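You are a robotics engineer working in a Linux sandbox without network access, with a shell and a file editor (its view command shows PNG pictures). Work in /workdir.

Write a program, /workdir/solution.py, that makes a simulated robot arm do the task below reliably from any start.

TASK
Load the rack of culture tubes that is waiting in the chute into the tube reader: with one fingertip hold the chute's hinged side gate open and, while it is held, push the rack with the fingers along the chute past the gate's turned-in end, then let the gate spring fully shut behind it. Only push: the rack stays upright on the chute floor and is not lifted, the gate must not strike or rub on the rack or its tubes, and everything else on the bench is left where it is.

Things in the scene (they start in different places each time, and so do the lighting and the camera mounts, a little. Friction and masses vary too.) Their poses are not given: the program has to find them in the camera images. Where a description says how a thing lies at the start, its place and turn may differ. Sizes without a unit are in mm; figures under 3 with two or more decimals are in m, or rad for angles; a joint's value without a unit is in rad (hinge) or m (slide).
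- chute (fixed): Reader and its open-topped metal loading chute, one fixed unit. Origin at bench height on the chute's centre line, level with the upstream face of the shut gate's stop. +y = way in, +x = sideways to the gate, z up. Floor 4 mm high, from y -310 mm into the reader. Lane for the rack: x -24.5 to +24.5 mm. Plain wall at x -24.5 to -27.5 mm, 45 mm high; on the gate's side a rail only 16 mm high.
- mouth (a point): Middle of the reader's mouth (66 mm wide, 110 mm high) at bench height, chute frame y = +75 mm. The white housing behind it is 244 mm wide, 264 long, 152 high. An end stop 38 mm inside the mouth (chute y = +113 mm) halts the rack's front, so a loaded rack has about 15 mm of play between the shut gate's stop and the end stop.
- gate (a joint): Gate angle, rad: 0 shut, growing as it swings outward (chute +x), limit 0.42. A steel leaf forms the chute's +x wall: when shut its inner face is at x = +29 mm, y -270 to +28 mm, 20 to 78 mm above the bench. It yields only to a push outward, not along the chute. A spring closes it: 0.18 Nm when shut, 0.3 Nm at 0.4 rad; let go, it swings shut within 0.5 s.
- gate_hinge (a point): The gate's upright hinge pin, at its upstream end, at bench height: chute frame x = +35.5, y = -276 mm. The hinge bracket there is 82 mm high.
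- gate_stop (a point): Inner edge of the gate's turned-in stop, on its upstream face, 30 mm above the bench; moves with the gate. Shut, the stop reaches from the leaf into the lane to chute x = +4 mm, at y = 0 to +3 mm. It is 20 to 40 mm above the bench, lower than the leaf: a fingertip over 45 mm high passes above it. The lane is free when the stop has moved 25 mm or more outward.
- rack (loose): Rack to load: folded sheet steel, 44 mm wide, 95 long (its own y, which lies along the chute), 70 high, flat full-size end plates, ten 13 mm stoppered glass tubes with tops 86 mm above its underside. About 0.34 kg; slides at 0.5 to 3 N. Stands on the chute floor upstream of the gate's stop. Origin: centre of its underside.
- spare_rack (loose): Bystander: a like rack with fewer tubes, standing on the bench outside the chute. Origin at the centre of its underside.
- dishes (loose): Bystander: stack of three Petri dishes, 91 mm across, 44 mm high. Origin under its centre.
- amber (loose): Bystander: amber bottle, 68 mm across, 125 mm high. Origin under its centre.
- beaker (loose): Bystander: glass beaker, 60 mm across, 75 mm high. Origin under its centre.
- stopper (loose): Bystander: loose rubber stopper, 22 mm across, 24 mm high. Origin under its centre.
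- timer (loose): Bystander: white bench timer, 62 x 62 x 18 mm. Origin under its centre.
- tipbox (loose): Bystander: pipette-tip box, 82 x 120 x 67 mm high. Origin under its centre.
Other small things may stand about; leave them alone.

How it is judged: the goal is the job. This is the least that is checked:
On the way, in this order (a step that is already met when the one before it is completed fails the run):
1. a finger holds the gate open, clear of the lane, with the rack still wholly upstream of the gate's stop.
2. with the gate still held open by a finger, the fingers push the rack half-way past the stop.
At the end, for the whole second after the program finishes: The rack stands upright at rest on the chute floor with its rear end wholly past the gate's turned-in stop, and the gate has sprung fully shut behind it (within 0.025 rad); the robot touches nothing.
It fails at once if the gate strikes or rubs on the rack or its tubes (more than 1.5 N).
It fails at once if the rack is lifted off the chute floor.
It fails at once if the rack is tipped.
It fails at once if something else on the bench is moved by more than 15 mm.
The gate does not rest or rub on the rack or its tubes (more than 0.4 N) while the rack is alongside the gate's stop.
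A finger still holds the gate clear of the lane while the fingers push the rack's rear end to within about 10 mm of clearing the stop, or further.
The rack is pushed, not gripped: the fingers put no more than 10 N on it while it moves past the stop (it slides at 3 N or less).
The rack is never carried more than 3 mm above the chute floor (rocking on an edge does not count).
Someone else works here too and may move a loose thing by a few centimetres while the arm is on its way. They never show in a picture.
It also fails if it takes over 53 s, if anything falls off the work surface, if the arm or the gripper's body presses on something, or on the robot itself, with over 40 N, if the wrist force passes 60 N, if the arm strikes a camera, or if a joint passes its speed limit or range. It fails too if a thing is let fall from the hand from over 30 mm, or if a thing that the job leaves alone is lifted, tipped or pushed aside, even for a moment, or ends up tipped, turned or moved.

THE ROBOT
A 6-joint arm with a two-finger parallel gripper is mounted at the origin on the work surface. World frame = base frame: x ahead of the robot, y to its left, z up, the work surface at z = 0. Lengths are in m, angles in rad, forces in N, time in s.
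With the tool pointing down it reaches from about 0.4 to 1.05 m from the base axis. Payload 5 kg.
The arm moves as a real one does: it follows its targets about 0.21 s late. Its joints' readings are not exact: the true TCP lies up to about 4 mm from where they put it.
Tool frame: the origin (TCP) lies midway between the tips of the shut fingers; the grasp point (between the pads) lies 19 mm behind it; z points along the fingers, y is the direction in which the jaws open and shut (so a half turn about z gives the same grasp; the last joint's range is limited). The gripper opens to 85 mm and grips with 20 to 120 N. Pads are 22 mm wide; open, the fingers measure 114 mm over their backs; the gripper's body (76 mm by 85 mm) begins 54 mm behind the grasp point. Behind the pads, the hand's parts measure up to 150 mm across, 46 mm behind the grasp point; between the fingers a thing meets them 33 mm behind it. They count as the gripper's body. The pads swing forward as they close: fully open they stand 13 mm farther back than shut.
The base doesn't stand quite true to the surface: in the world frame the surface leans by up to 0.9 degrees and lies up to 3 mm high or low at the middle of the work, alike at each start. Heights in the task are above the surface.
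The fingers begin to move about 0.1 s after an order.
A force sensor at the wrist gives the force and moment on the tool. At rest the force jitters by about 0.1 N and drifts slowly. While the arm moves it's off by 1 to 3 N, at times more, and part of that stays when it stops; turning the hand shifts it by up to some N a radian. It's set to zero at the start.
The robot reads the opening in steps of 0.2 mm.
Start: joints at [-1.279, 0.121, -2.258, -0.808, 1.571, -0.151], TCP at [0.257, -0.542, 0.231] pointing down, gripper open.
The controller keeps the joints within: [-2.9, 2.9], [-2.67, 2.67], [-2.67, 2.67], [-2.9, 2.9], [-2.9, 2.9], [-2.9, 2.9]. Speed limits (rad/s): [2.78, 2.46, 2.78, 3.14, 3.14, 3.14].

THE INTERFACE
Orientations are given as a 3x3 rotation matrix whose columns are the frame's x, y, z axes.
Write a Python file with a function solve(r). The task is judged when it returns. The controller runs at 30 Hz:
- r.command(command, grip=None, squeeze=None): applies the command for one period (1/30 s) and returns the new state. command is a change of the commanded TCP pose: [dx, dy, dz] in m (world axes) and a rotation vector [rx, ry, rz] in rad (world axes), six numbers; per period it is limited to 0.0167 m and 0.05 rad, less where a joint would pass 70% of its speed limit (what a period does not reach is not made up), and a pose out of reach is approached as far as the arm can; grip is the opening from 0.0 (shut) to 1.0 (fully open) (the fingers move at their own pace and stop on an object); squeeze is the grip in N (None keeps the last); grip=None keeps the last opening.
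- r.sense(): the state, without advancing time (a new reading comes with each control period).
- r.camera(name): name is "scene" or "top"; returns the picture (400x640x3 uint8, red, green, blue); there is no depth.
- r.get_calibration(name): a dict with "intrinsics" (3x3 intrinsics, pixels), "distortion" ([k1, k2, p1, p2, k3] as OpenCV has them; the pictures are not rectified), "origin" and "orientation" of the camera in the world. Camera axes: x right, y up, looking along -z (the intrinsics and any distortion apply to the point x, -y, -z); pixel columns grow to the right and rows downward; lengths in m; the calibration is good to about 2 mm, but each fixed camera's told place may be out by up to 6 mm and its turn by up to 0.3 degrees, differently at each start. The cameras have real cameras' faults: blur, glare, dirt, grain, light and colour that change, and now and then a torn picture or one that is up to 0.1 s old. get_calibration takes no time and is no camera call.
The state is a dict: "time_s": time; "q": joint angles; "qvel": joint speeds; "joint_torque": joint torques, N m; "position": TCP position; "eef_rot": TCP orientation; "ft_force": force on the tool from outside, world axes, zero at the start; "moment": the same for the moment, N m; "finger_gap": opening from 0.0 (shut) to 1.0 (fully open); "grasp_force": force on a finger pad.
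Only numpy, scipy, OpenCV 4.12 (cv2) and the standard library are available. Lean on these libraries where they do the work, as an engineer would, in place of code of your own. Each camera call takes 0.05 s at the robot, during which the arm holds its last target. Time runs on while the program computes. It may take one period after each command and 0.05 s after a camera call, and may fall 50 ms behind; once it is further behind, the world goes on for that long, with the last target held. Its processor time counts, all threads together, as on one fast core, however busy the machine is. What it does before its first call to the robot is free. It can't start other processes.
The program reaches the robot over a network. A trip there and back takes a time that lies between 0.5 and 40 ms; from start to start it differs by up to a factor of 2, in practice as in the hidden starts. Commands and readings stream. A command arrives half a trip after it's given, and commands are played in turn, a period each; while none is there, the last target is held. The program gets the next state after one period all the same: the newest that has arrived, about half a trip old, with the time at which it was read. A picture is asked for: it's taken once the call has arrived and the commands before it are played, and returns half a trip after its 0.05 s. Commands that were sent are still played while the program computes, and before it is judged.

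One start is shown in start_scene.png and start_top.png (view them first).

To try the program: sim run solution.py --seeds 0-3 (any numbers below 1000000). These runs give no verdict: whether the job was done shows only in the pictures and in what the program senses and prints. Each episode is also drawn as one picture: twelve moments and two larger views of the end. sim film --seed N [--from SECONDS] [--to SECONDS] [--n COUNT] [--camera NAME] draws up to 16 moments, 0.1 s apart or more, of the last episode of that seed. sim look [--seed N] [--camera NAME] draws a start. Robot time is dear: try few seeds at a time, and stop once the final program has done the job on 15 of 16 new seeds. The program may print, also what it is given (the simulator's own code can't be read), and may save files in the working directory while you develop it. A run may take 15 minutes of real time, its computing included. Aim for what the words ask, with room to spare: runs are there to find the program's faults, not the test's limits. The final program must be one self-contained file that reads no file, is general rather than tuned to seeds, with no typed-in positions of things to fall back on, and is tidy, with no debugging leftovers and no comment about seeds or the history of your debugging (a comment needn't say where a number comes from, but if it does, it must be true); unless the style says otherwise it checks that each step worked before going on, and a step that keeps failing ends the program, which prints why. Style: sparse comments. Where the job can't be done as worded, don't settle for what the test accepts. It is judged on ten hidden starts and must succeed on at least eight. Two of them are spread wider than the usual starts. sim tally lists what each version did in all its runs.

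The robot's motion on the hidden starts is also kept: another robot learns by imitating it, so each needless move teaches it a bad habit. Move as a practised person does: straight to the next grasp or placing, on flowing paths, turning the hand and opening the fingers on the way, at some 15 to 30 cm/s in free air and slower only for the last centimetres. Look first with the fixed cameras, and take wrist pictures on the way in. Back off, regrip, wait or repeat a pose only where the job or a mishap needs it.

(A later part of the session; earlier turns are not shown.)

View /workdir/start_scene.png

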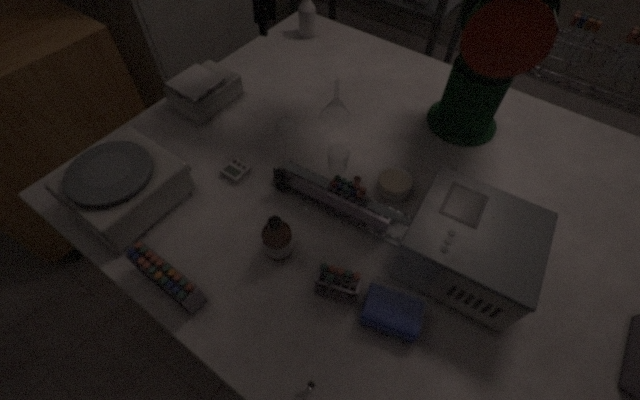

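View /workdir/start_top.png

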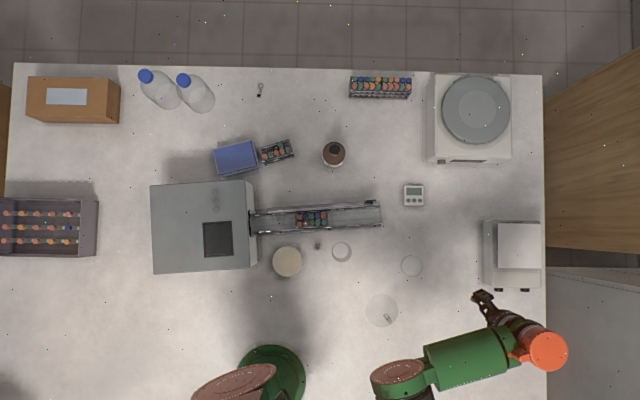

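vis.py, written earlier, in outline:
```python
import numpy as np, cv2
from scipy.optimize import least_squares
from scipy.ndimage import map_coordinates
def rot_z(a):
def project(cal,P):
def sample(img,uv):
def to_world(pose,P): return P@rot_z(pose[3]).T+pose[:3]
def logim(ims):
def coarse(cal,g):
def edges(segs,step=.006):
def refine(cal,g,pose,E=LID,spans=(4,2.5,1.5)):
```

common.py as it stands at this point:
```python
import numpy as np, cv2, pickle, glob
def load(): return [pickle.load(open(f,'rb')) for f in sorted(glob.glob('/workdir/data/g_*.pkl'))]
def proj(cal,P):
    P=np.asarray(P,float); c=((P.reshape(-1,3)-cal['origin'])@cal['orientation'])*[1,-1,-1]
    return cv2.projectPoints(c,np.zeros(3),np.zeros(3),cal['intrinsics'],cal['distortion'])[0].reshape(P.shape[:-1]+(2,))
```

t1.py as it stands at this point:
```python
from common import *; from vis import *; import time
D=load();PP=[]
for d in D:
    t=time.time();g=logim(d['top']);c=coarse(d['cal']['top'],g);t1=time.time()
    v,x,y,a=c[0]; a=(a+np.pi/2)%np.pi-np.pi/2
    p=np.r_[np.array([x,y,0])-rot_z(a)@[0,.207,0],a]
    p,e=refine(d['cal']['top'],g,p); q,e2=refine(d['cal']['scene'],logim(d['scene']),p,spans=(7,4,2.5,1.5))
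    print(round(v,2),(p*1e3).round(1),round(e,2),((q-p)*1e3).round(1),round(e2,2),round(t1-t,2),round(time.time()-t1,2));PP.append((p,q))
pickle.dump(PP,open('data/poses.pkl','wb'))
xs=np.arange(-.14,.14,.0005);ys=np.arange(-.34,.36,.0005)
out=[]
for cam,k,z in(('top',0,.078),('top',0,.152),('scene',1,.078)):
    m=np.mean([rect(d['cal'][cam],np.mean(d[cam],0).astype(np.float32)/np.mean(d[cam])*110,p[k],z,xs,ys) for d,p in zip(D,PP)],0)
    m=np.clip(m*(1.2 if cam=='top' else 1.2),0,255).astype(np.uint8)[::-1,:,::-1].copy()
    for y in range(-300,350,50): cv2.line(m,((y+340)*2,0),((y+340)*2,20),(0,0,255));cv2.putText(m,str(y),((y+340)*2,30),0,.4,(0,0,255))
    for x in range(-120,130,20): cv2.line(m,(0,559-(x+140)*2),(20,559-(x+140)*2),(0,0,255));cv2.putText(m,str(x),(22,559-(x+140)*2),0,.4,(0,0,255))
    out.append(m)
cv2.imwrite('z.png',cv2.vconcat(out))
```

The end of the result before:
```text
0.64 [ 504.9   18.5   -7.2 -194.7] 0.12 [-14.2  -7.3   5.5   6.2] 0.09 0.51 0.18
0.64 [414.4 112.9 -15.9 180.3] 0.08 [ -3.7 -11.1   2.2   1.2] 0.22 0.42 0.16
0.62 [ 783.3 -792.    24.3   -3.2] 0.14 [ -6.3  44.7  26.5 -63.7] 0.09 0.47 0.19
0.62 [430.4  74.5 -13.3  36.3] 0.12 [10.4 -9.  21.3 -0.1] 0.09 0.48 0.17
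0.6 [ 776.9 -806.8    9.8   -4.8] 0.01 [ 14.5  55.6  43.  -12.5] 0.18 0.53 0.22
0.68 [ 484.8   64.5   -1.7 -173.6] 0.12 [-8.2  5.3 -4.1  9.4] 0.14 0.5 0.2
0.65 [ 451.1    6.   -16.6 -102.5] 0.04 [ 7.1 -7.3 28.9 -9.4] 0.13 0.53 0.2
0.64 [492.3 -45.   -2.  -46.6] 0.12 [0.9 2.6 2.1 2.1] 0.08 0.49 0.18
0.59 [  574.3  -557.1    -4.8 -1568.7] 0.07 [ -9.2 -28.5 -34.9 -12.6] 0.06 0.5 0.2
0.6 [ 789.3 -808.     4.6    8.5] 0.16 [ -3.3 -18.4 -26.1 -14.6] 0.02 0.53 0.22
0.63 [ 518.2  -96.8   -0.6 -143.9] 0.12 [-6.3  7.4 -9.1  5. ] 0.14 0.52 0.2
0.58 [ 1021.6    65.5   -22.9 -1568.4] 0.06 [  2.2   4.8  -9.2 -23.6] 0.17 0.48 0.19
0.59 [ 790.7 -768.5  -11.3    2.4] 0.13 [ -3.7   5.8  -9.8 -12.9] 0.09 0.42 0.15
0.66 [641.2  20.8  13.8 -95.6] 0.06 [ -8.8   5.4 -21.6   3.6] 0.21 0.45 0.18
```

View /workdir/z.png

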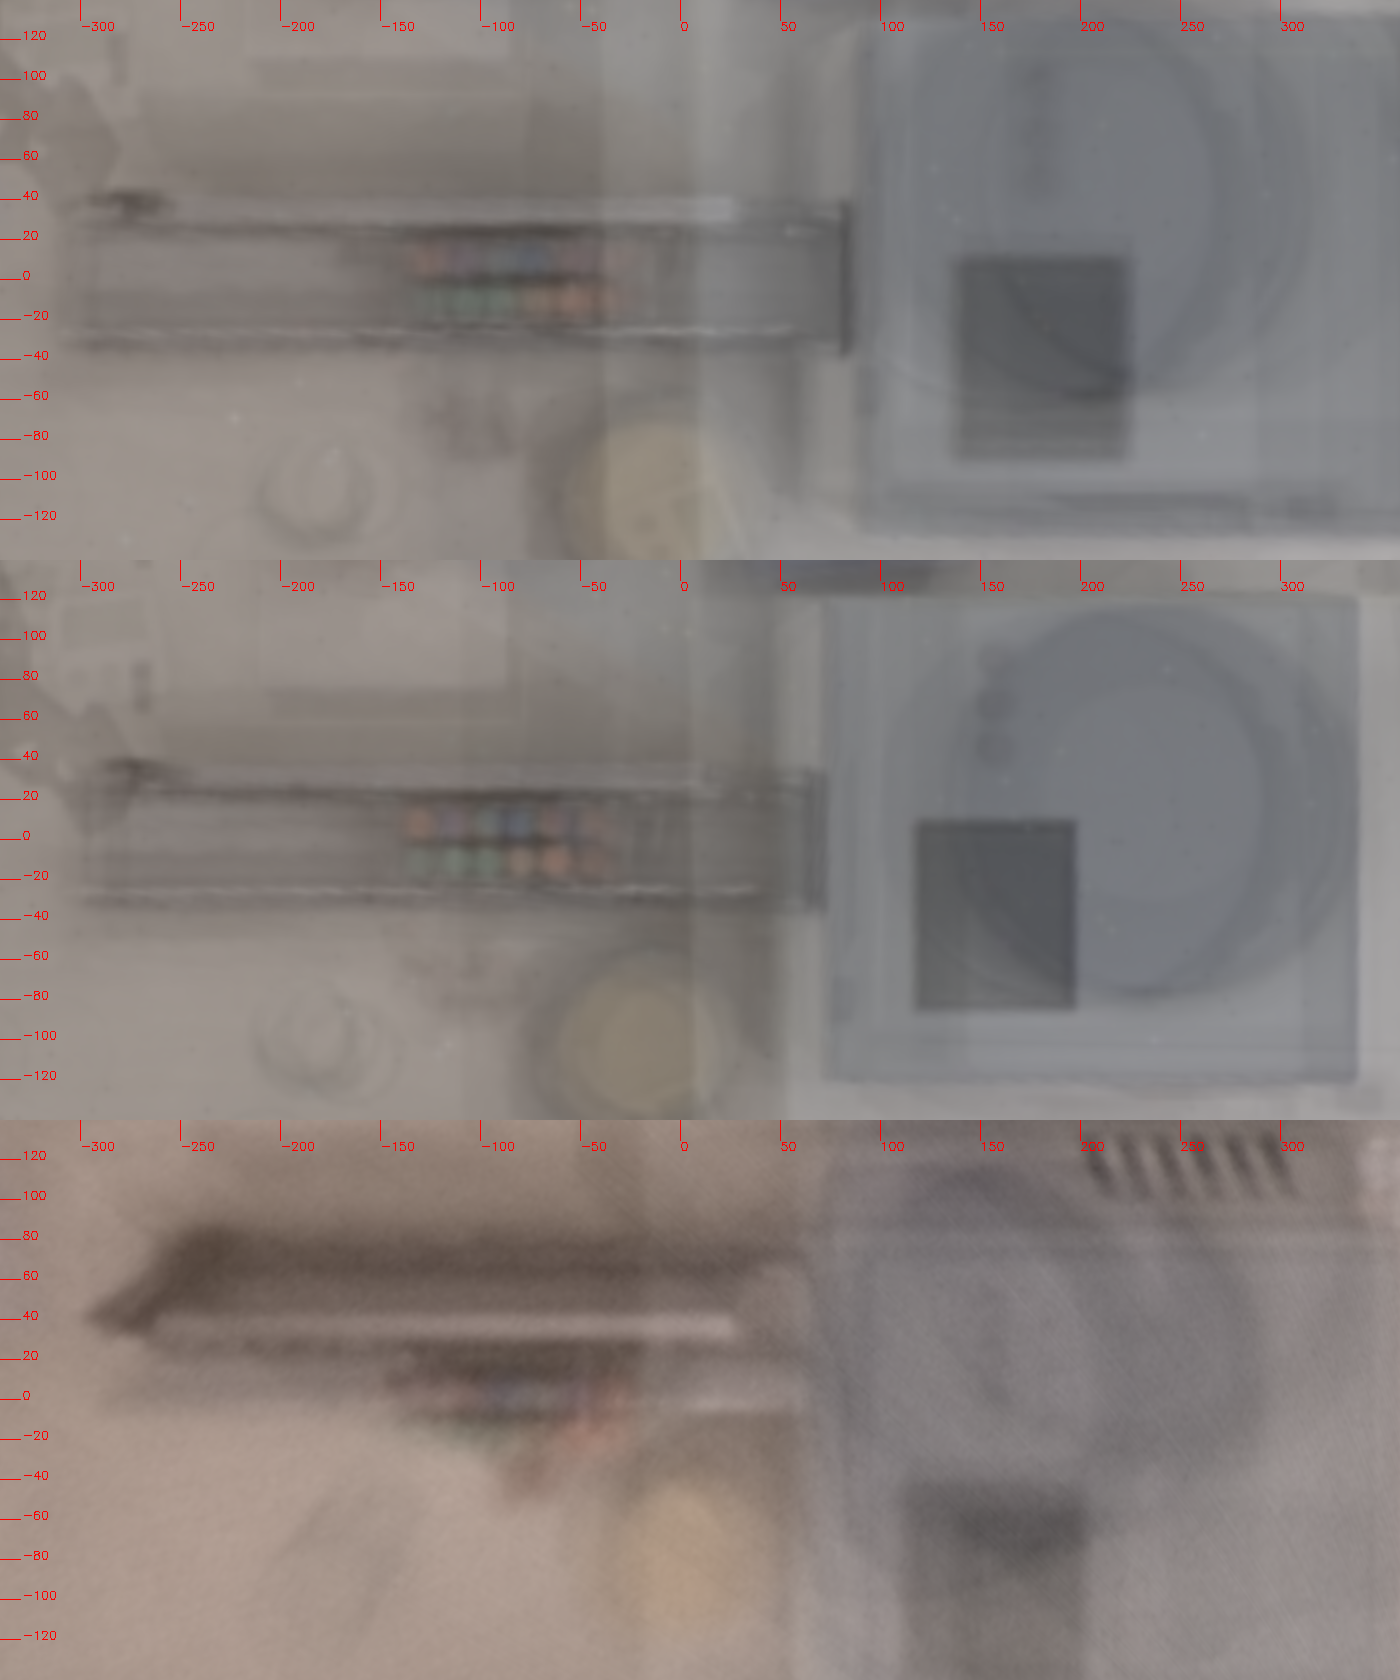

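```bash
cd /workdir; cat >> vis.py <<'E'
def coarse(cal,g):
    res,n,ctr=.006,200,np.array([.65,0])
    a=(np.arange(n)-(n-1)/2)*res
    X,Y=np.meshgrid(a+ctr[0],a+ctr[1])
    g=cv2.GaussianBlur(g,(0,0),1.)
    lid,low=[sample(g,project(cal,np.dstack([X,Y,X*0+z]))) for z in(.152,.045)]
    out=[]
    for deg in range(0,180,3):
        M=cv2.getRotationMatrix2D(((n-1)/2,(n-1)/2),deg,1)
        f,h=[cv2.warpAffine(i,M,(n,n),borderMode=cv2.BORDER_REPLICATE) for i in(lid,low)]
        gr=lambda i,dx,dy,k:cv2.sqrt(abs(cv2.blur(np.clip(cv2.Sobel(i,-1,dx,dy),-.4,.4),k)))
        ex,ey=gr(f,1,0,(1,43)),gr(f,0,1,(41,1))
        ch=cv2.blur(gr(h,1,0,(1,55))-gr(h,0,1,(3,1)),(13,1));ch=cv2.blur(gr(h,1,0,(1,55)),(13,1))
        s=np.roll(ex,20,1)+np.roll(ex,-20,1)+np.roll(ey,22,0)+np.roll(ey,-22,0)
        ch=ch-.5*(np.roll(ch,14,1)+np.roll(ch,-14,1))
        for sg in(1,-1):
            _,v,_,(i,j)=cv2.minMaxLoc(s+3*np.roll(ch,sg*55,0))
            c=rot_z(np.radians(deg))[:2,:2]@[a[i],a[j]]+ctr
            yaw=np.radians(deg)-(sg<0)*np.pi
            out.append((v,*(c-rot_z(yaw)[:2,1]*.207),0,yaw))
    return np.array(sorted(out)[::-1])
E
python3 - <<'E'
s=open('/workdir/t1.py').read()
s=s.replace("""    v,x,y,a=c[0]; a=(a+np.pi/2)%np.pi-np.pi/2
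    p=np.r_[np.array([x,y,0])-rot_z(a)@[0,.207,0],a]
""","""    v=c[0,0];p=c[0,1:]; print('2nd',c[np.linalg.norm(c[:,1:3]-p[:2],axis=1)>.05][0].round(2),end=' ')
""")
open('/workdir/t1.py','w').write(s)
E
python3 t1.py
```

View /workdir/z.png

```text
2nd [2.59 0.71 0.37 0.   0.16] 2.75 [ 585.1  424.7   -7.3 2946.6] 0.13 [ 15.3 -12.8   4.8   9.7] 0.14 0.42 0.18
2nd [ 2.64  0.83  0.81  0.   -3.09] 2.76 [1038.3 -581.2    5.3 1574.9] 0.06 [ 8.4 25.5 17.5 -5.4] 0.14 0.35 0.2
2nd [ 2.46  0.46  0.53  0.   -1.41] 2.68 [ 457.5  -28.8  -32.1 -169.1] 0.18 [11.6 -2.2 23.6 21.7] 0.14 0.36 0.2
2nd [ 2.57  0.76  0.47  0.   -3.09] 2.71 [ 9.238e+02 -5.326e+02  2.680e+01 -7.000e-01] 0.12 [ -5.9   1.9   4.2 -46. ] 0.11 0.33 0.16
2nd [ 2.52  0.52  0.01  0.   -0.05] 2.6 [5.5430e+02 4.1250e+02 3.0000e+00 3.0557e+03] 0.08 [-6.7  2.1 -5.5  9.4] 0.14 0.32 0.18
2nd [ 2.63  0.39  0.01  0.   -1.41] 2.76 [ 5.5650e+02  4.7220e+02 -1.6000e+00  2.9674e+03] 0.12 [-12.2   6.   -4.   10.7] 0.12 0.34 0.18
2nd [ 2.64  0.64 -0.49  0.   -0.1 ] 2.73 [ 795.7 -555.4  -22.2    4.8] 0.12 [  2.   -2.6   0.2 -13.4] 0.18 0.33 0.18
2nd [ 2.81  1.22 -0.74  0.    0.1 ] 2.83 [ 922.6 -543.1  -23.4 -128.5] 0.11 [ -8.7   4.8   0.1 -41.9] 0.06 0.34 0.22
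2nd [ 2.53  0.62 -0.12  0.    0.1 ] 2.61 [ 793.9 -799.2    0.8   38. ] 0.14 [ -3.   51.1  43.3 -26.1] 0.14 0.34 0.18
2nd [ 2.56  1.05 -0.59  0.    1.41] 2.62 [ 1.210e+02 -1.527e+02 -6.000e-01  6.034e+02] 0.06 [ 57.1  23.4  25.8 131.6] 0.13 0.32 0.2
2nd [ 2.55  0.78 -0.14  0.   -3.09] 2.59 [ 5.7770e+02  3.1290e+02 -8.0000e-01  2.9972e+03] 0.14 [-8.2  7.6 -8.5  5.3] 0.16 0.35 0.19
2nd [2.37 0.98 0.31 0.   0.  ] 2.5 [ 1.1521e+03  2.8110e+02 -3.0000e-01 -3.1408e+03] 0.03 [-0.1 -0.2 -0.5  1.9] 0.17 0.35 0.18
2nd [ 2.47  0.69 -0.48  0.   -0.05] 2.64 [ 534.    46.6   -8.6 -129.6] 0.12 [-8.7 -2.1 -4.8  0.5] 0.12 0.39 0.17
2nd [ 2.69  1.14 -0.    0.   -3.04] 2.74 [647.1  30.9  -6.8 -95.9] 0.16 [ 3.7 -7.4  2.7  6.8] 0.13 0.34 0.18
```

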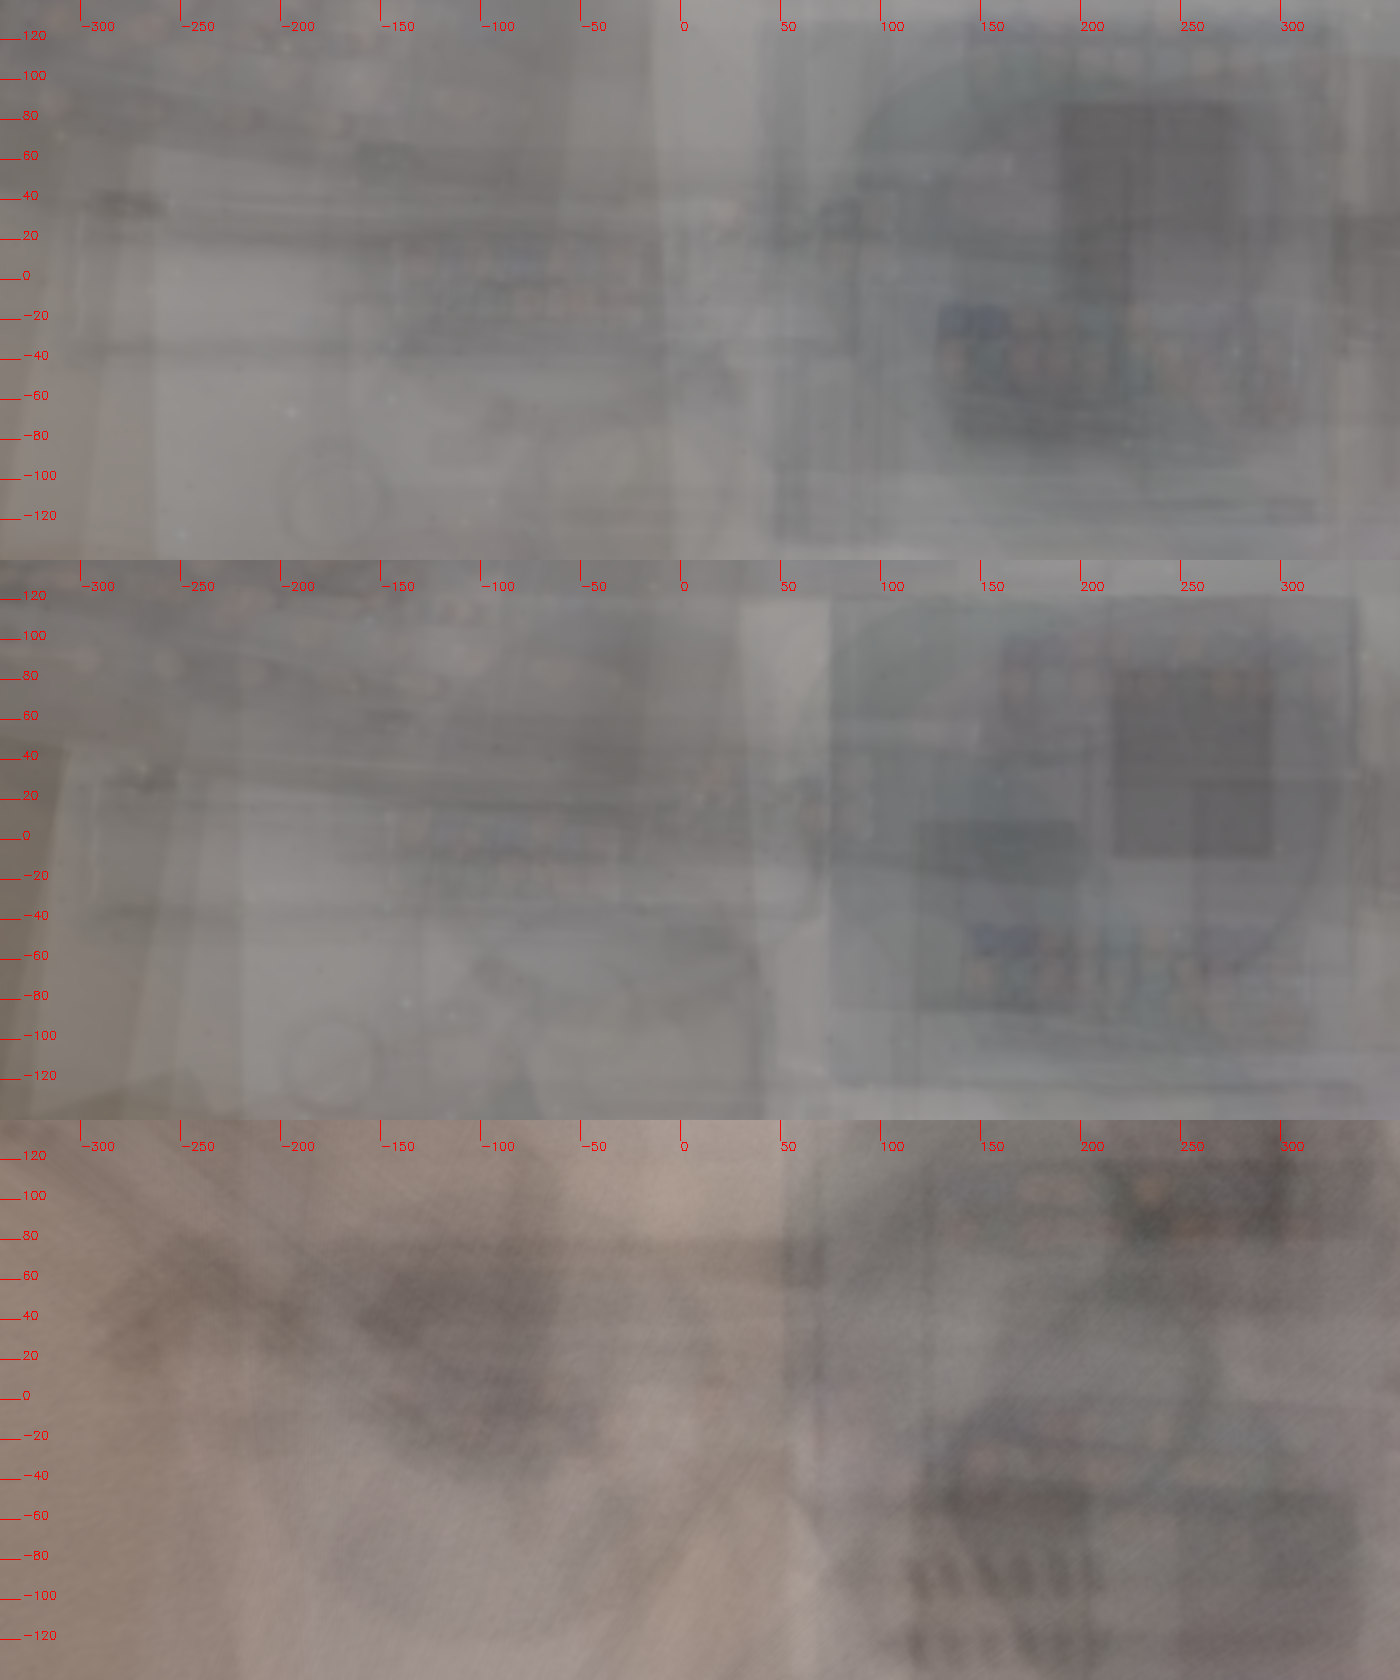

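```bash
cd /workdir; cat >> vis.py <<'E'
def coarse(cal,g):
    res,n,ctr=.005,220,np.array([.6,.1])
    a=(np.arange(n)-(n-1)/2)*res
    X,Y=np.meshgrid(a+ctr[0],a+ctr[1])
    fields=[]
    for z in(.152,.045):
        f=cv2.GaussianBlur(sample(g,project(cal,np.dstack([X,Y,X*0+z]))),(0,0),.7)
        gx,gy=cv2.Sobel(f,-1,1,0),cv2.Sobel(f,-1,0,1);m=gx*gx+gy*gy+.15**2
        fields.append(((gx*gx-gy*gy)/m,2*gx*gy/m))
    out=[]
    for deg in range(0,180,3):
        t=np.radians(deg)
        M=cv2.getRotationMatrix2D(((n-1)/2,(n-1)/2),deg,1)
        f,h=[cv2.warpAffine(cv2.addWeighted(c,np.cos(2*t),s,np.sin(2*t),0),M,(n,n)) for c,s in fields]
        sh=lambda i,x,y:np.roll(i,(-round(y/res),-round(x/res)),(0,1))
        ex,ey=cv2.blur(f,(1,51)),-cv2.blur(f,(47,1))
        dx,dy=cv2.blur(f,(1,15)),-cv2.blur(f,(17,1))
        ch=cv2.blur(h,(17,71))
        lid=(sh(ex,.122,0)+sh(ex,-.122,0)+sh(ey,0,.132)+sh(ey,0,-.132))/4
        disp=(sh(dx,.048,0)+sh(dx,-.048,0)+sh(dy,0,.04)+sh(dy,0,-.04))/4
        for sg in(1,-1):
            _,v,_,(i,j)=cv2.minMaxLoc(lid+.6*sh(disp,-sg*.038,-sg*.05)+sh(ch,0,-sg*.325))
            c=rot_z(t)[:2,:2]@[a[i],a[j]]+ctr
            yaw=t-(sg<0)*np.pi
            out.append((v,*(c-rot_z(yaw)[:2,1]*.207),0,yaw))
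    return np.array(sorted(out)[::-1])
E
python3 t1.py
```

View /workdir/z.png

```text
2nd [ 0.97  0.93  0.47  0.   -3.14] 1.86 [ 504.8   18.6   -7.4 -195.6] 0.13 [ 12.9 -10.6   2.6 -22.4] 0.2 0.33 0.16
2nd [ 0.93  0.34  0.51  0.   -2.98] 1.8 [414.4 112.8 -15.9 180.4] 0.1 [ -3.9 -11.    2.    1. ] 0.23 0.34 0.15
2nd [0.89 0.57 0.5  0.   2.98] 1.75 [ 498.2   92.1    6.4 -164.6] 0.1 [-10.6   5.1 -14.3   9.2] 0.1 0.38 0.18
2nd [ 0.98  0.43  0.78  0.   -3.09] 1.95 [430.4  74.4 -13.2  35.9] 0.11 [10.2 -8.9 21.1  0.1] 0.1 0.38 0.22
2nd [0.97 0.52 0.42 0.   3.04] 1.83 [482.1   4.1   1.1 -89.2] 0.13 [-4.2  1.8 -7.2 10.8] 0.13 0.37 0.18
2nd [ 0.93  0.48  0.85  0.   -3.14] 1.62 [ 484.9   64.4   -1.6 -173.5] 0.13 [-8.2  5.4 -4.2  9.6] 0.12 0.37 0.18
2nd [ 1.13  0.41  0.79  0.   -3.14] 1.78 [ 451.     6.   -16.7 -102.9] 0.07 [ 7.3 -7.4 29.1 -8.9] 0.14 0.26 0.16
2nd [ 1.06  0.49  0.81  0.   -3.14] 1.79 [492.3 -45.   -1.8 -46.5] 0.12 [0.9 2.7 1.9 2.4] 0.1 0.36 0.16
2nd [ 0.84  0.39  0.79  0.   -3.04] 1.64 [514.9 121.    5.1 113.8] 0.08 [ -9.1  11.  -22.3   1. ] 0.16 0.32 0.16
2nd [ 0.9   0.4   0.79  0.   -3.04] 1.71 [ 4.920e+02 -3.150e+01  4.000e-01  1.093e+02] 0.12 [-17.9   3.   -9.3   7. ] 0.22 0.35 0.16
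2nd [ 1.03  0.49  0.79  0.   -3.14] 1.8 [ 518.2  -96.8   -0.8 -144.2] 0.14 [-6.2  7.4 -9.   6.2] 0.14 0.35 0.19
2nd [ 0.89  0.74  0.74  0.   -3.14] 1.61 [ 4.244e+02 -9.520e+01  1.000e-01 -1.866e+02] 0.09 [-2.4 -1.6 -7.1  1.5] 0.23 0.35 0.16
2nd [1.   0.65 0.84 0.   2.98] 1.74 [ 534.    46.5   -8.5 -129.2] 0.12 [-8.8 -2.  -5.1  0.5] 0.12 0.36 0.17
2nd [ 1.07  0.65  0.8   0.   -3.14] 1.72 [641.1  20.7  13.9 -95.8] 0.07 [ -8.9   5.5 -21.7   3.2] 0.22 0.34 0.17
```

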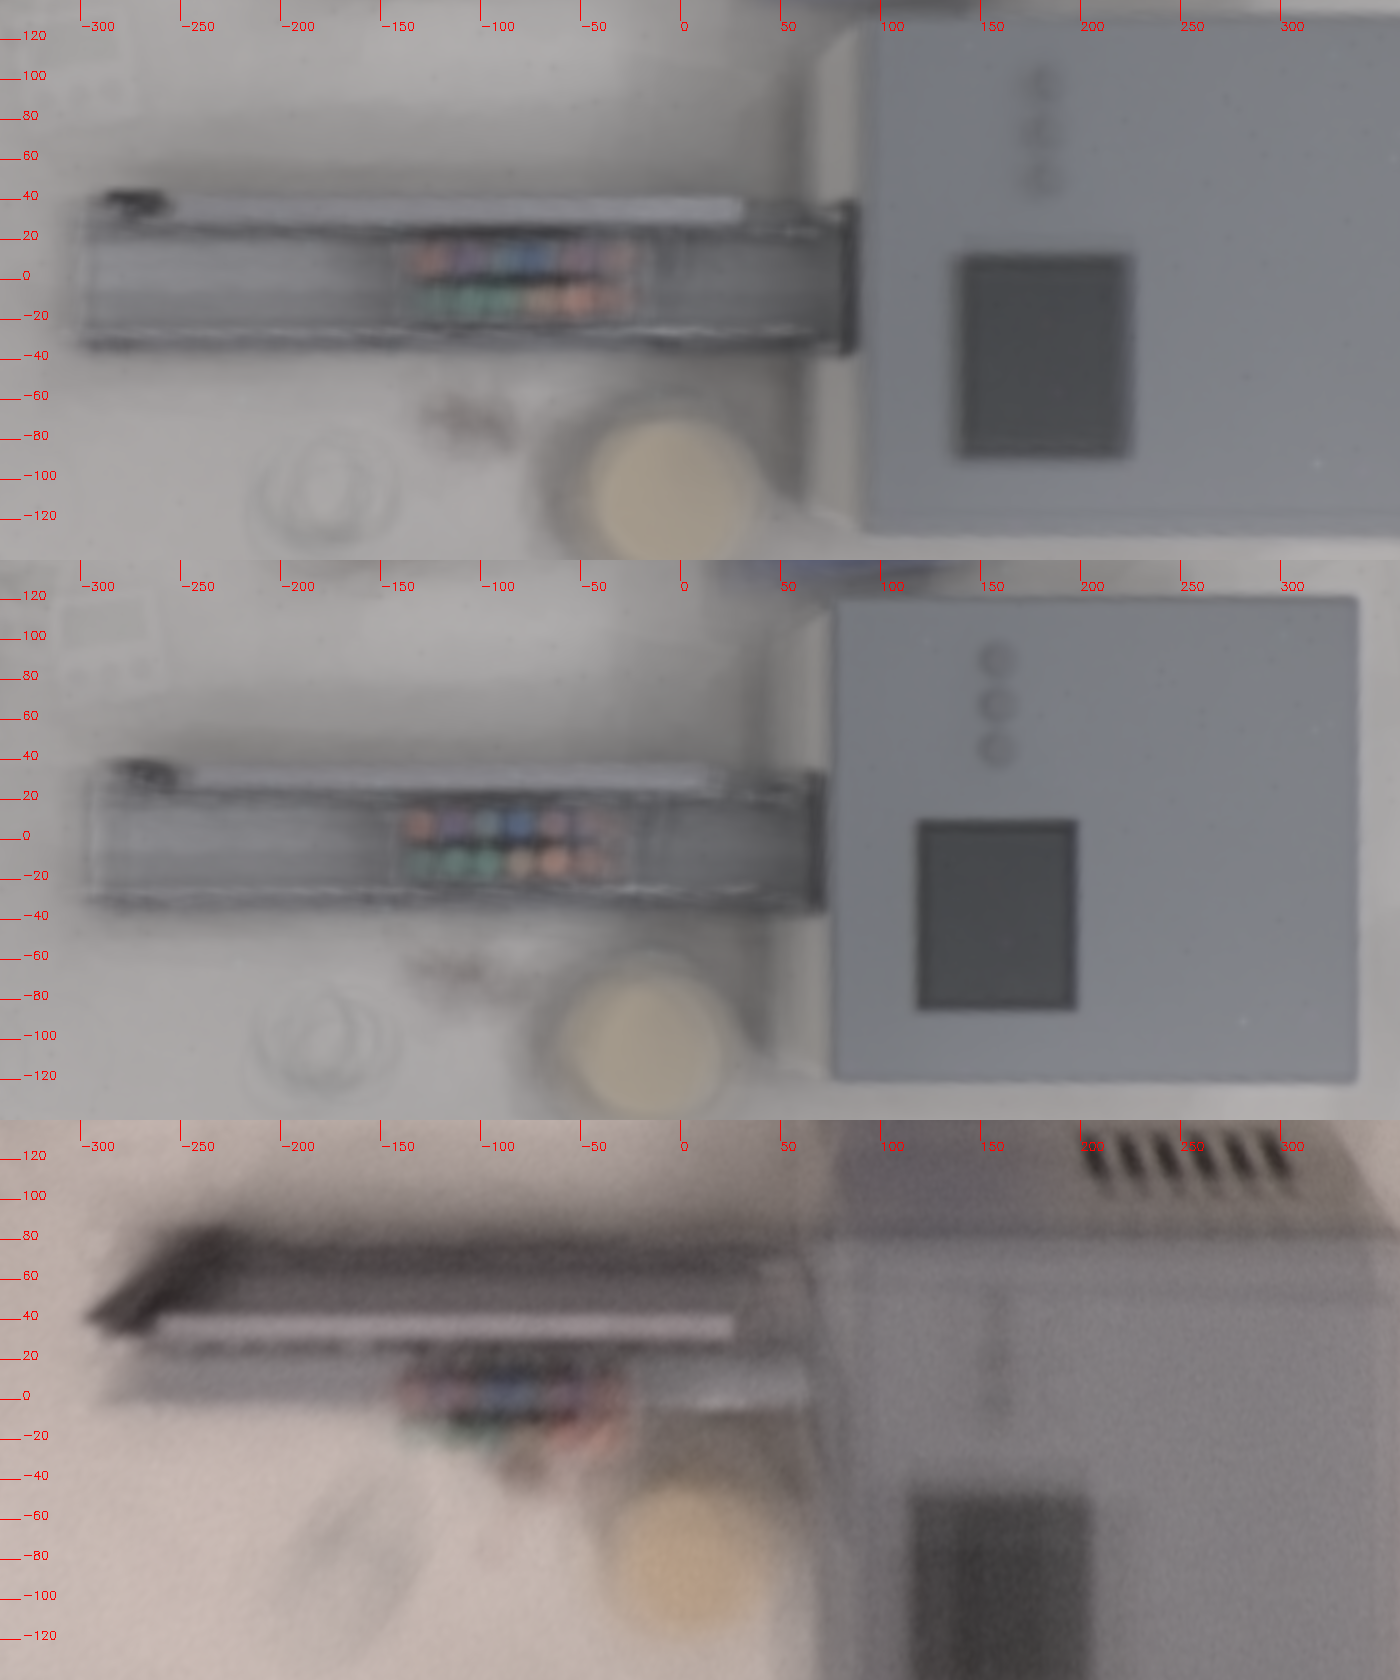

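```bash
cd /workdir; cat > vis2.py <<'E'
from vis import *
from scipy.spatial.transform import Rotation as Rot
def rv(v): return cv2.Rodrigues(np.asarray(v,float))[0]
def box(x0,x1,y0,y1,z):
    c=[(x0,y0,z),(x1,y0,z),(x1,y1,z),(x0,y1,z)]
    return [(c[i],c[(i+1)%4]) for i in range(4)]
SEG=box(-122,122,75,339,152)+box(-86,9.5,117.5,198.5,153)+[((42,-250,78),(42,28,78)),((29,-250,78),(29,28,78)),((29,28,78),(42,28,78))]
def chunks(segs):
    C=[];I=[]
    for k,(a,b) in enumerate(segs):
        a,b=np.array(a)/1e3,np.array(b)/1e3;n=max(1,int(np.linalg.norm(b-a)/.035))
        C.append((a+(b-a)*np.linspace(.06,.94,n*10)[:,None]).reshape(n,10,3));I+=[k]*n
    return np.vstack(C),np.array(I)
C,I=chunks(SEG)
def frame(p): return rv([p[4],p[5],0])@rot_z(p[3]),p[:3]
def view(cal,p,e):
    R,o=frame(p)
    return dict(cal,origin=(cal['origin']+e[:3]-o)@R,orientation=R.T@rv(e[3:])@cal['orientation'])
def find(v,g,span):
    uv=project(v,C);t=uv[:,-1]-uv[:,0];N=t[:,::-1]*[1,-1]/np.linalg.norm(t,axis=1)[:,None]
    o=np.arange(-span-.5,span+.51,.125)
    S=uv[:,:,None]+o[:,None]*N[:,None,None]
    pr=sample(g,S.reshape(-1,len(o),2)).reshape(len(C),10,-1).mean(1)
    G=abs(pr[:,8:]-pr[:,:-8]);k=G.argmax(1)
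    w=np.minimum(G.max(1)/.06,1)*((k>0)&(k<G.shape[1]-1))
    return project(v,C.mean(1))+o[k+4,None]*N,N,w
def joint(cals,gs,c0):
    prior=np.r_[1,1,.003,1,.008,.008,np.tile([.0035]*3+[.002]*3,2)]
    x0=np.r_[c0,0,0,np.zeros(12)];x=x0.copy();M=C.mean(1)
    for spans in((4,0),(2.5,6),(1.5,3),(1.5,1.5)):
        obs=[(k,*find(view(cals[k],x,x[6+6*k:12+6*k]),gs[k],s)) for k,s in enumerate(spans) if s]
        def res(x): return np.concatenate([w*((project(view(cals[k],x,x[6+6*k:12+6*k]),M)-t)*N).sum(1) for k,t,N,w in obs])
        def f(x):
            r=res(x)/.4
            return np.r_[np.sign(r)*np.sqrt(np.log1p(r*r)),(x-x0)/prior]
        x=least_squares(f,x,x_scale=.003,max_nfev=6,ftol=1e-3).x
    return x,res(x).reshape(2,-1),obs
E
cat > t2.py <<'E'
from common import *; from vis2 import *; import time
np.set_printoptions(suppress=True,linewidth=200)
D=load();X=[];RS=[]
for d in D:
    cals=[d['cal'][c] for c in('top','scene')];gs=[logim(d[c]) for c in('top','scene')]
    c=coarse(cals[0],gs[0]);t=time.time()
    x,r,obs=joint(cals,gs,c[0,1:]);X.append(x);RS.append(r)
    print((x*1e3).round(1),np.median(abs(r),1).round(2),round(time.time()-t,2))
X=np.array(X);RS=np.array(RS);print((X.mean(0)*1e3).round(1),(X.std(0)*1e3).round(1))
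for k in range(len(SEG)): print(SEG[k],np.median(RS[:,:,I==k],(0,2)).round(2),RS[:,:,I==k].mean(2).std(0).round(2))
pickle.dump(X,open('data/X.pkl','wb'))
rows=[]
for k,cam in enumerate(('top','scene')):
  col=[]
  for d,x in zip(D,X):
    Y,XX=np.meshgrid(np.arange(-.32,.1,.0005),np.arange(.05,-.03,-.0006))
    m=sample(np.mean(d[cam],0).astype(np.float32),project(view(d['cal'][cam],x,x[6+6*k:12+6*k]),np.dstack([XX,Y,XX*0+.088])))
    m=np.clip(m/m.mean()*120,0,255).astype(np.uint8)[:,:,::-1].copy()
    for y in range(-300,100,50): cv2.line(m,((y+320)*2,0),((y+320)*2,10),(0,0,255))
    col.append(m)
  rows.append(cv2.vconcat(col))
cv2.imwrite('z.png',cv2.hconcat(rows))
E
python3 t2.py
```

View /workdir/z.png

```text
[ 497.5   14.1   -1.4 -194.3    4.6   -3.8   -5.6   -1.8    2.4   -0.4    1.5    1.6    5.6    1.8   -0.5    0.    -0.6   -1.4] [0.13 0.15] 0.25
[414.  105.9  -6.5 179.2   4.4  -6.2  -1.3  -3.1   3.6  -0.6   0.1   1.7   1.3   3.1   5.2   0.1   1.4  -2.1] [0.24 0.13] 0.2
[ 493.5   96.    -1.5 -160.7    0.7   -5.6   -4.4    1.    -2.2    0.3    1.3    2.     4.4   -1.     4.2   -0.4    0.4   -1.5] [0.27 0.15] 0.19
[430.9  69.3  -0.3  35.6 -12.4   9.7   2.   -0.8   3.2   0.3  -0.3  -0.5  -2.    0.8  -2.8   0.7  -1.    0.2] [0.24 0.25] 0.21
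[480.7   6.7  -2.7 -90.7   9.7  -8.3  -1.6  -0.3   2.8  -0.3  -0.2   2.2   1.6   0.3   0.9  -0.3   1.1  -2.1] [0.25 0.15] 0.22
[ 482.6   68.1   -2.3 -175.9   11.2  -12.9   -2.3    0.4    3.8    0.5    0.1    2.5    2.3   -0.4   -0.7   -0.8    0.8   -2.2] [0.15 0.18] 0.23
[ 447.9    0.9    0.5 -107.8  -10.9   17.8    1.5    0.6    3.     0.4   -0.3   -1.    -1.5   -0.6   -3.7    0.7   -1.6    1. ] [0.26 0.22] 0.23
[494.4 -42.8  -1.3 -50.    1.8 -15.2   0.6   0.8   3.1   0.3  -0.6   0.8  -0.6  -0.8  -1.3  -0.1   1.3  -0.7] [0.12 0.15] 0.2
[514.5 125.5  -2.5 105.8   7.7 -15.   -0.5   0.7  -0.8  -0.1  -0.2   0.7   0.5  -0.7   4.2  -0.3   1.9  -0.5] [0.26 0.13] 0.2
[484.7 -28.9  -2.6 107.5   9.2 -10.6  -6.    0.1   1.8  -0.1   1.4   2.2   6.   -0.1   1.7  -0.5   0.4  -1.7] [0.22 0.14] 0.23
[ 517.9  -91.9   -2.6 -147.7    7.8  -15.9   -1.2    2.2    3.5    0.4   -0.1    1.4    1.2   -2.2    0.    -0.5    1.3   -1. ] [0.22 0.31] 0.2
[ 425.2  -96.1   -1.3 -188.5   -0.3  -11.3   -0.1   -0.6    0.1   -0.5   -0.1    0.6    0.1    0.6    1.7    0.3    1.1   -0.7] [0.14 0.14] 0.18
[ 530.2   45.4   -5.5 -129.1    2.4   -4.8   -2.8   -1.2    2.1   -0.2    0.7    1.1    2.8    1.2    5.3   -0.2    0.7   -1.1] [0.2  0.21] 0.25
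[639.5  24.8  -0.  -92.1  -6.3  -9.6  -4.4  -0.4  -3.5  -0.3   1.9  -0.1   4.4   0.4   3.6   0.3  -0.1   0.4] [0.27 0.12] 0.22
[489.5  21.2  -2.1 -64.9   2.1  -6.5  -1.9  -0.2   1.6  -0.    0.4   1.1   1.9   0.2   1.3  -0.1   0.5  -1. ] [ 54.   66.9   1.8 118.5   7.2   9.2   2.4   1.3   2.3   0.4   0.8   1.    2.4   1.3   2.8   0.4   1.    0.9]
((-122, 75, 152), (122, 75, 152)) [0. 0.] [0.43 0.23]
((122, 75, 152), (122, 339, 152)) [ 0.   -0.07] [0.22 0.16]
((122, 339, 152), (-122, 339, 152)) [0.   0.03] [0.06 0.25]
((-122, 339, 152), (-122, 75, 152)) [-0.03 -0.1 ] [0.29 0.1 ]
((-86, 117.5, 153), (9.5, 117.5, 153)) [-0.13  0.04] [0.36 0.5 ]
((9.5, 117.5, 153), (9.5, 198.5, 153)) [0.37 0.  ] [0.32 0.36]
((9.5, 198.5, 153), (-86, 198.5, 153)) [-0.18 -0.52] [0.31 0.42]
((-86, 198.5, 153), (-86, 117.5, 153)) [-0.28  0.24] [0.3  0.22]
((42, -250, 78), (42, 28, 78)) [-0.01  0.  ] [0.16 0.14]
((29, -250, 78), (29, 28, 78)) [-0.24  0.06] [0.42 0.2 ]
((29, 28, 78), (42, 28, 78)) [-0.41 -0.18] [0.38 0.6 ]
```

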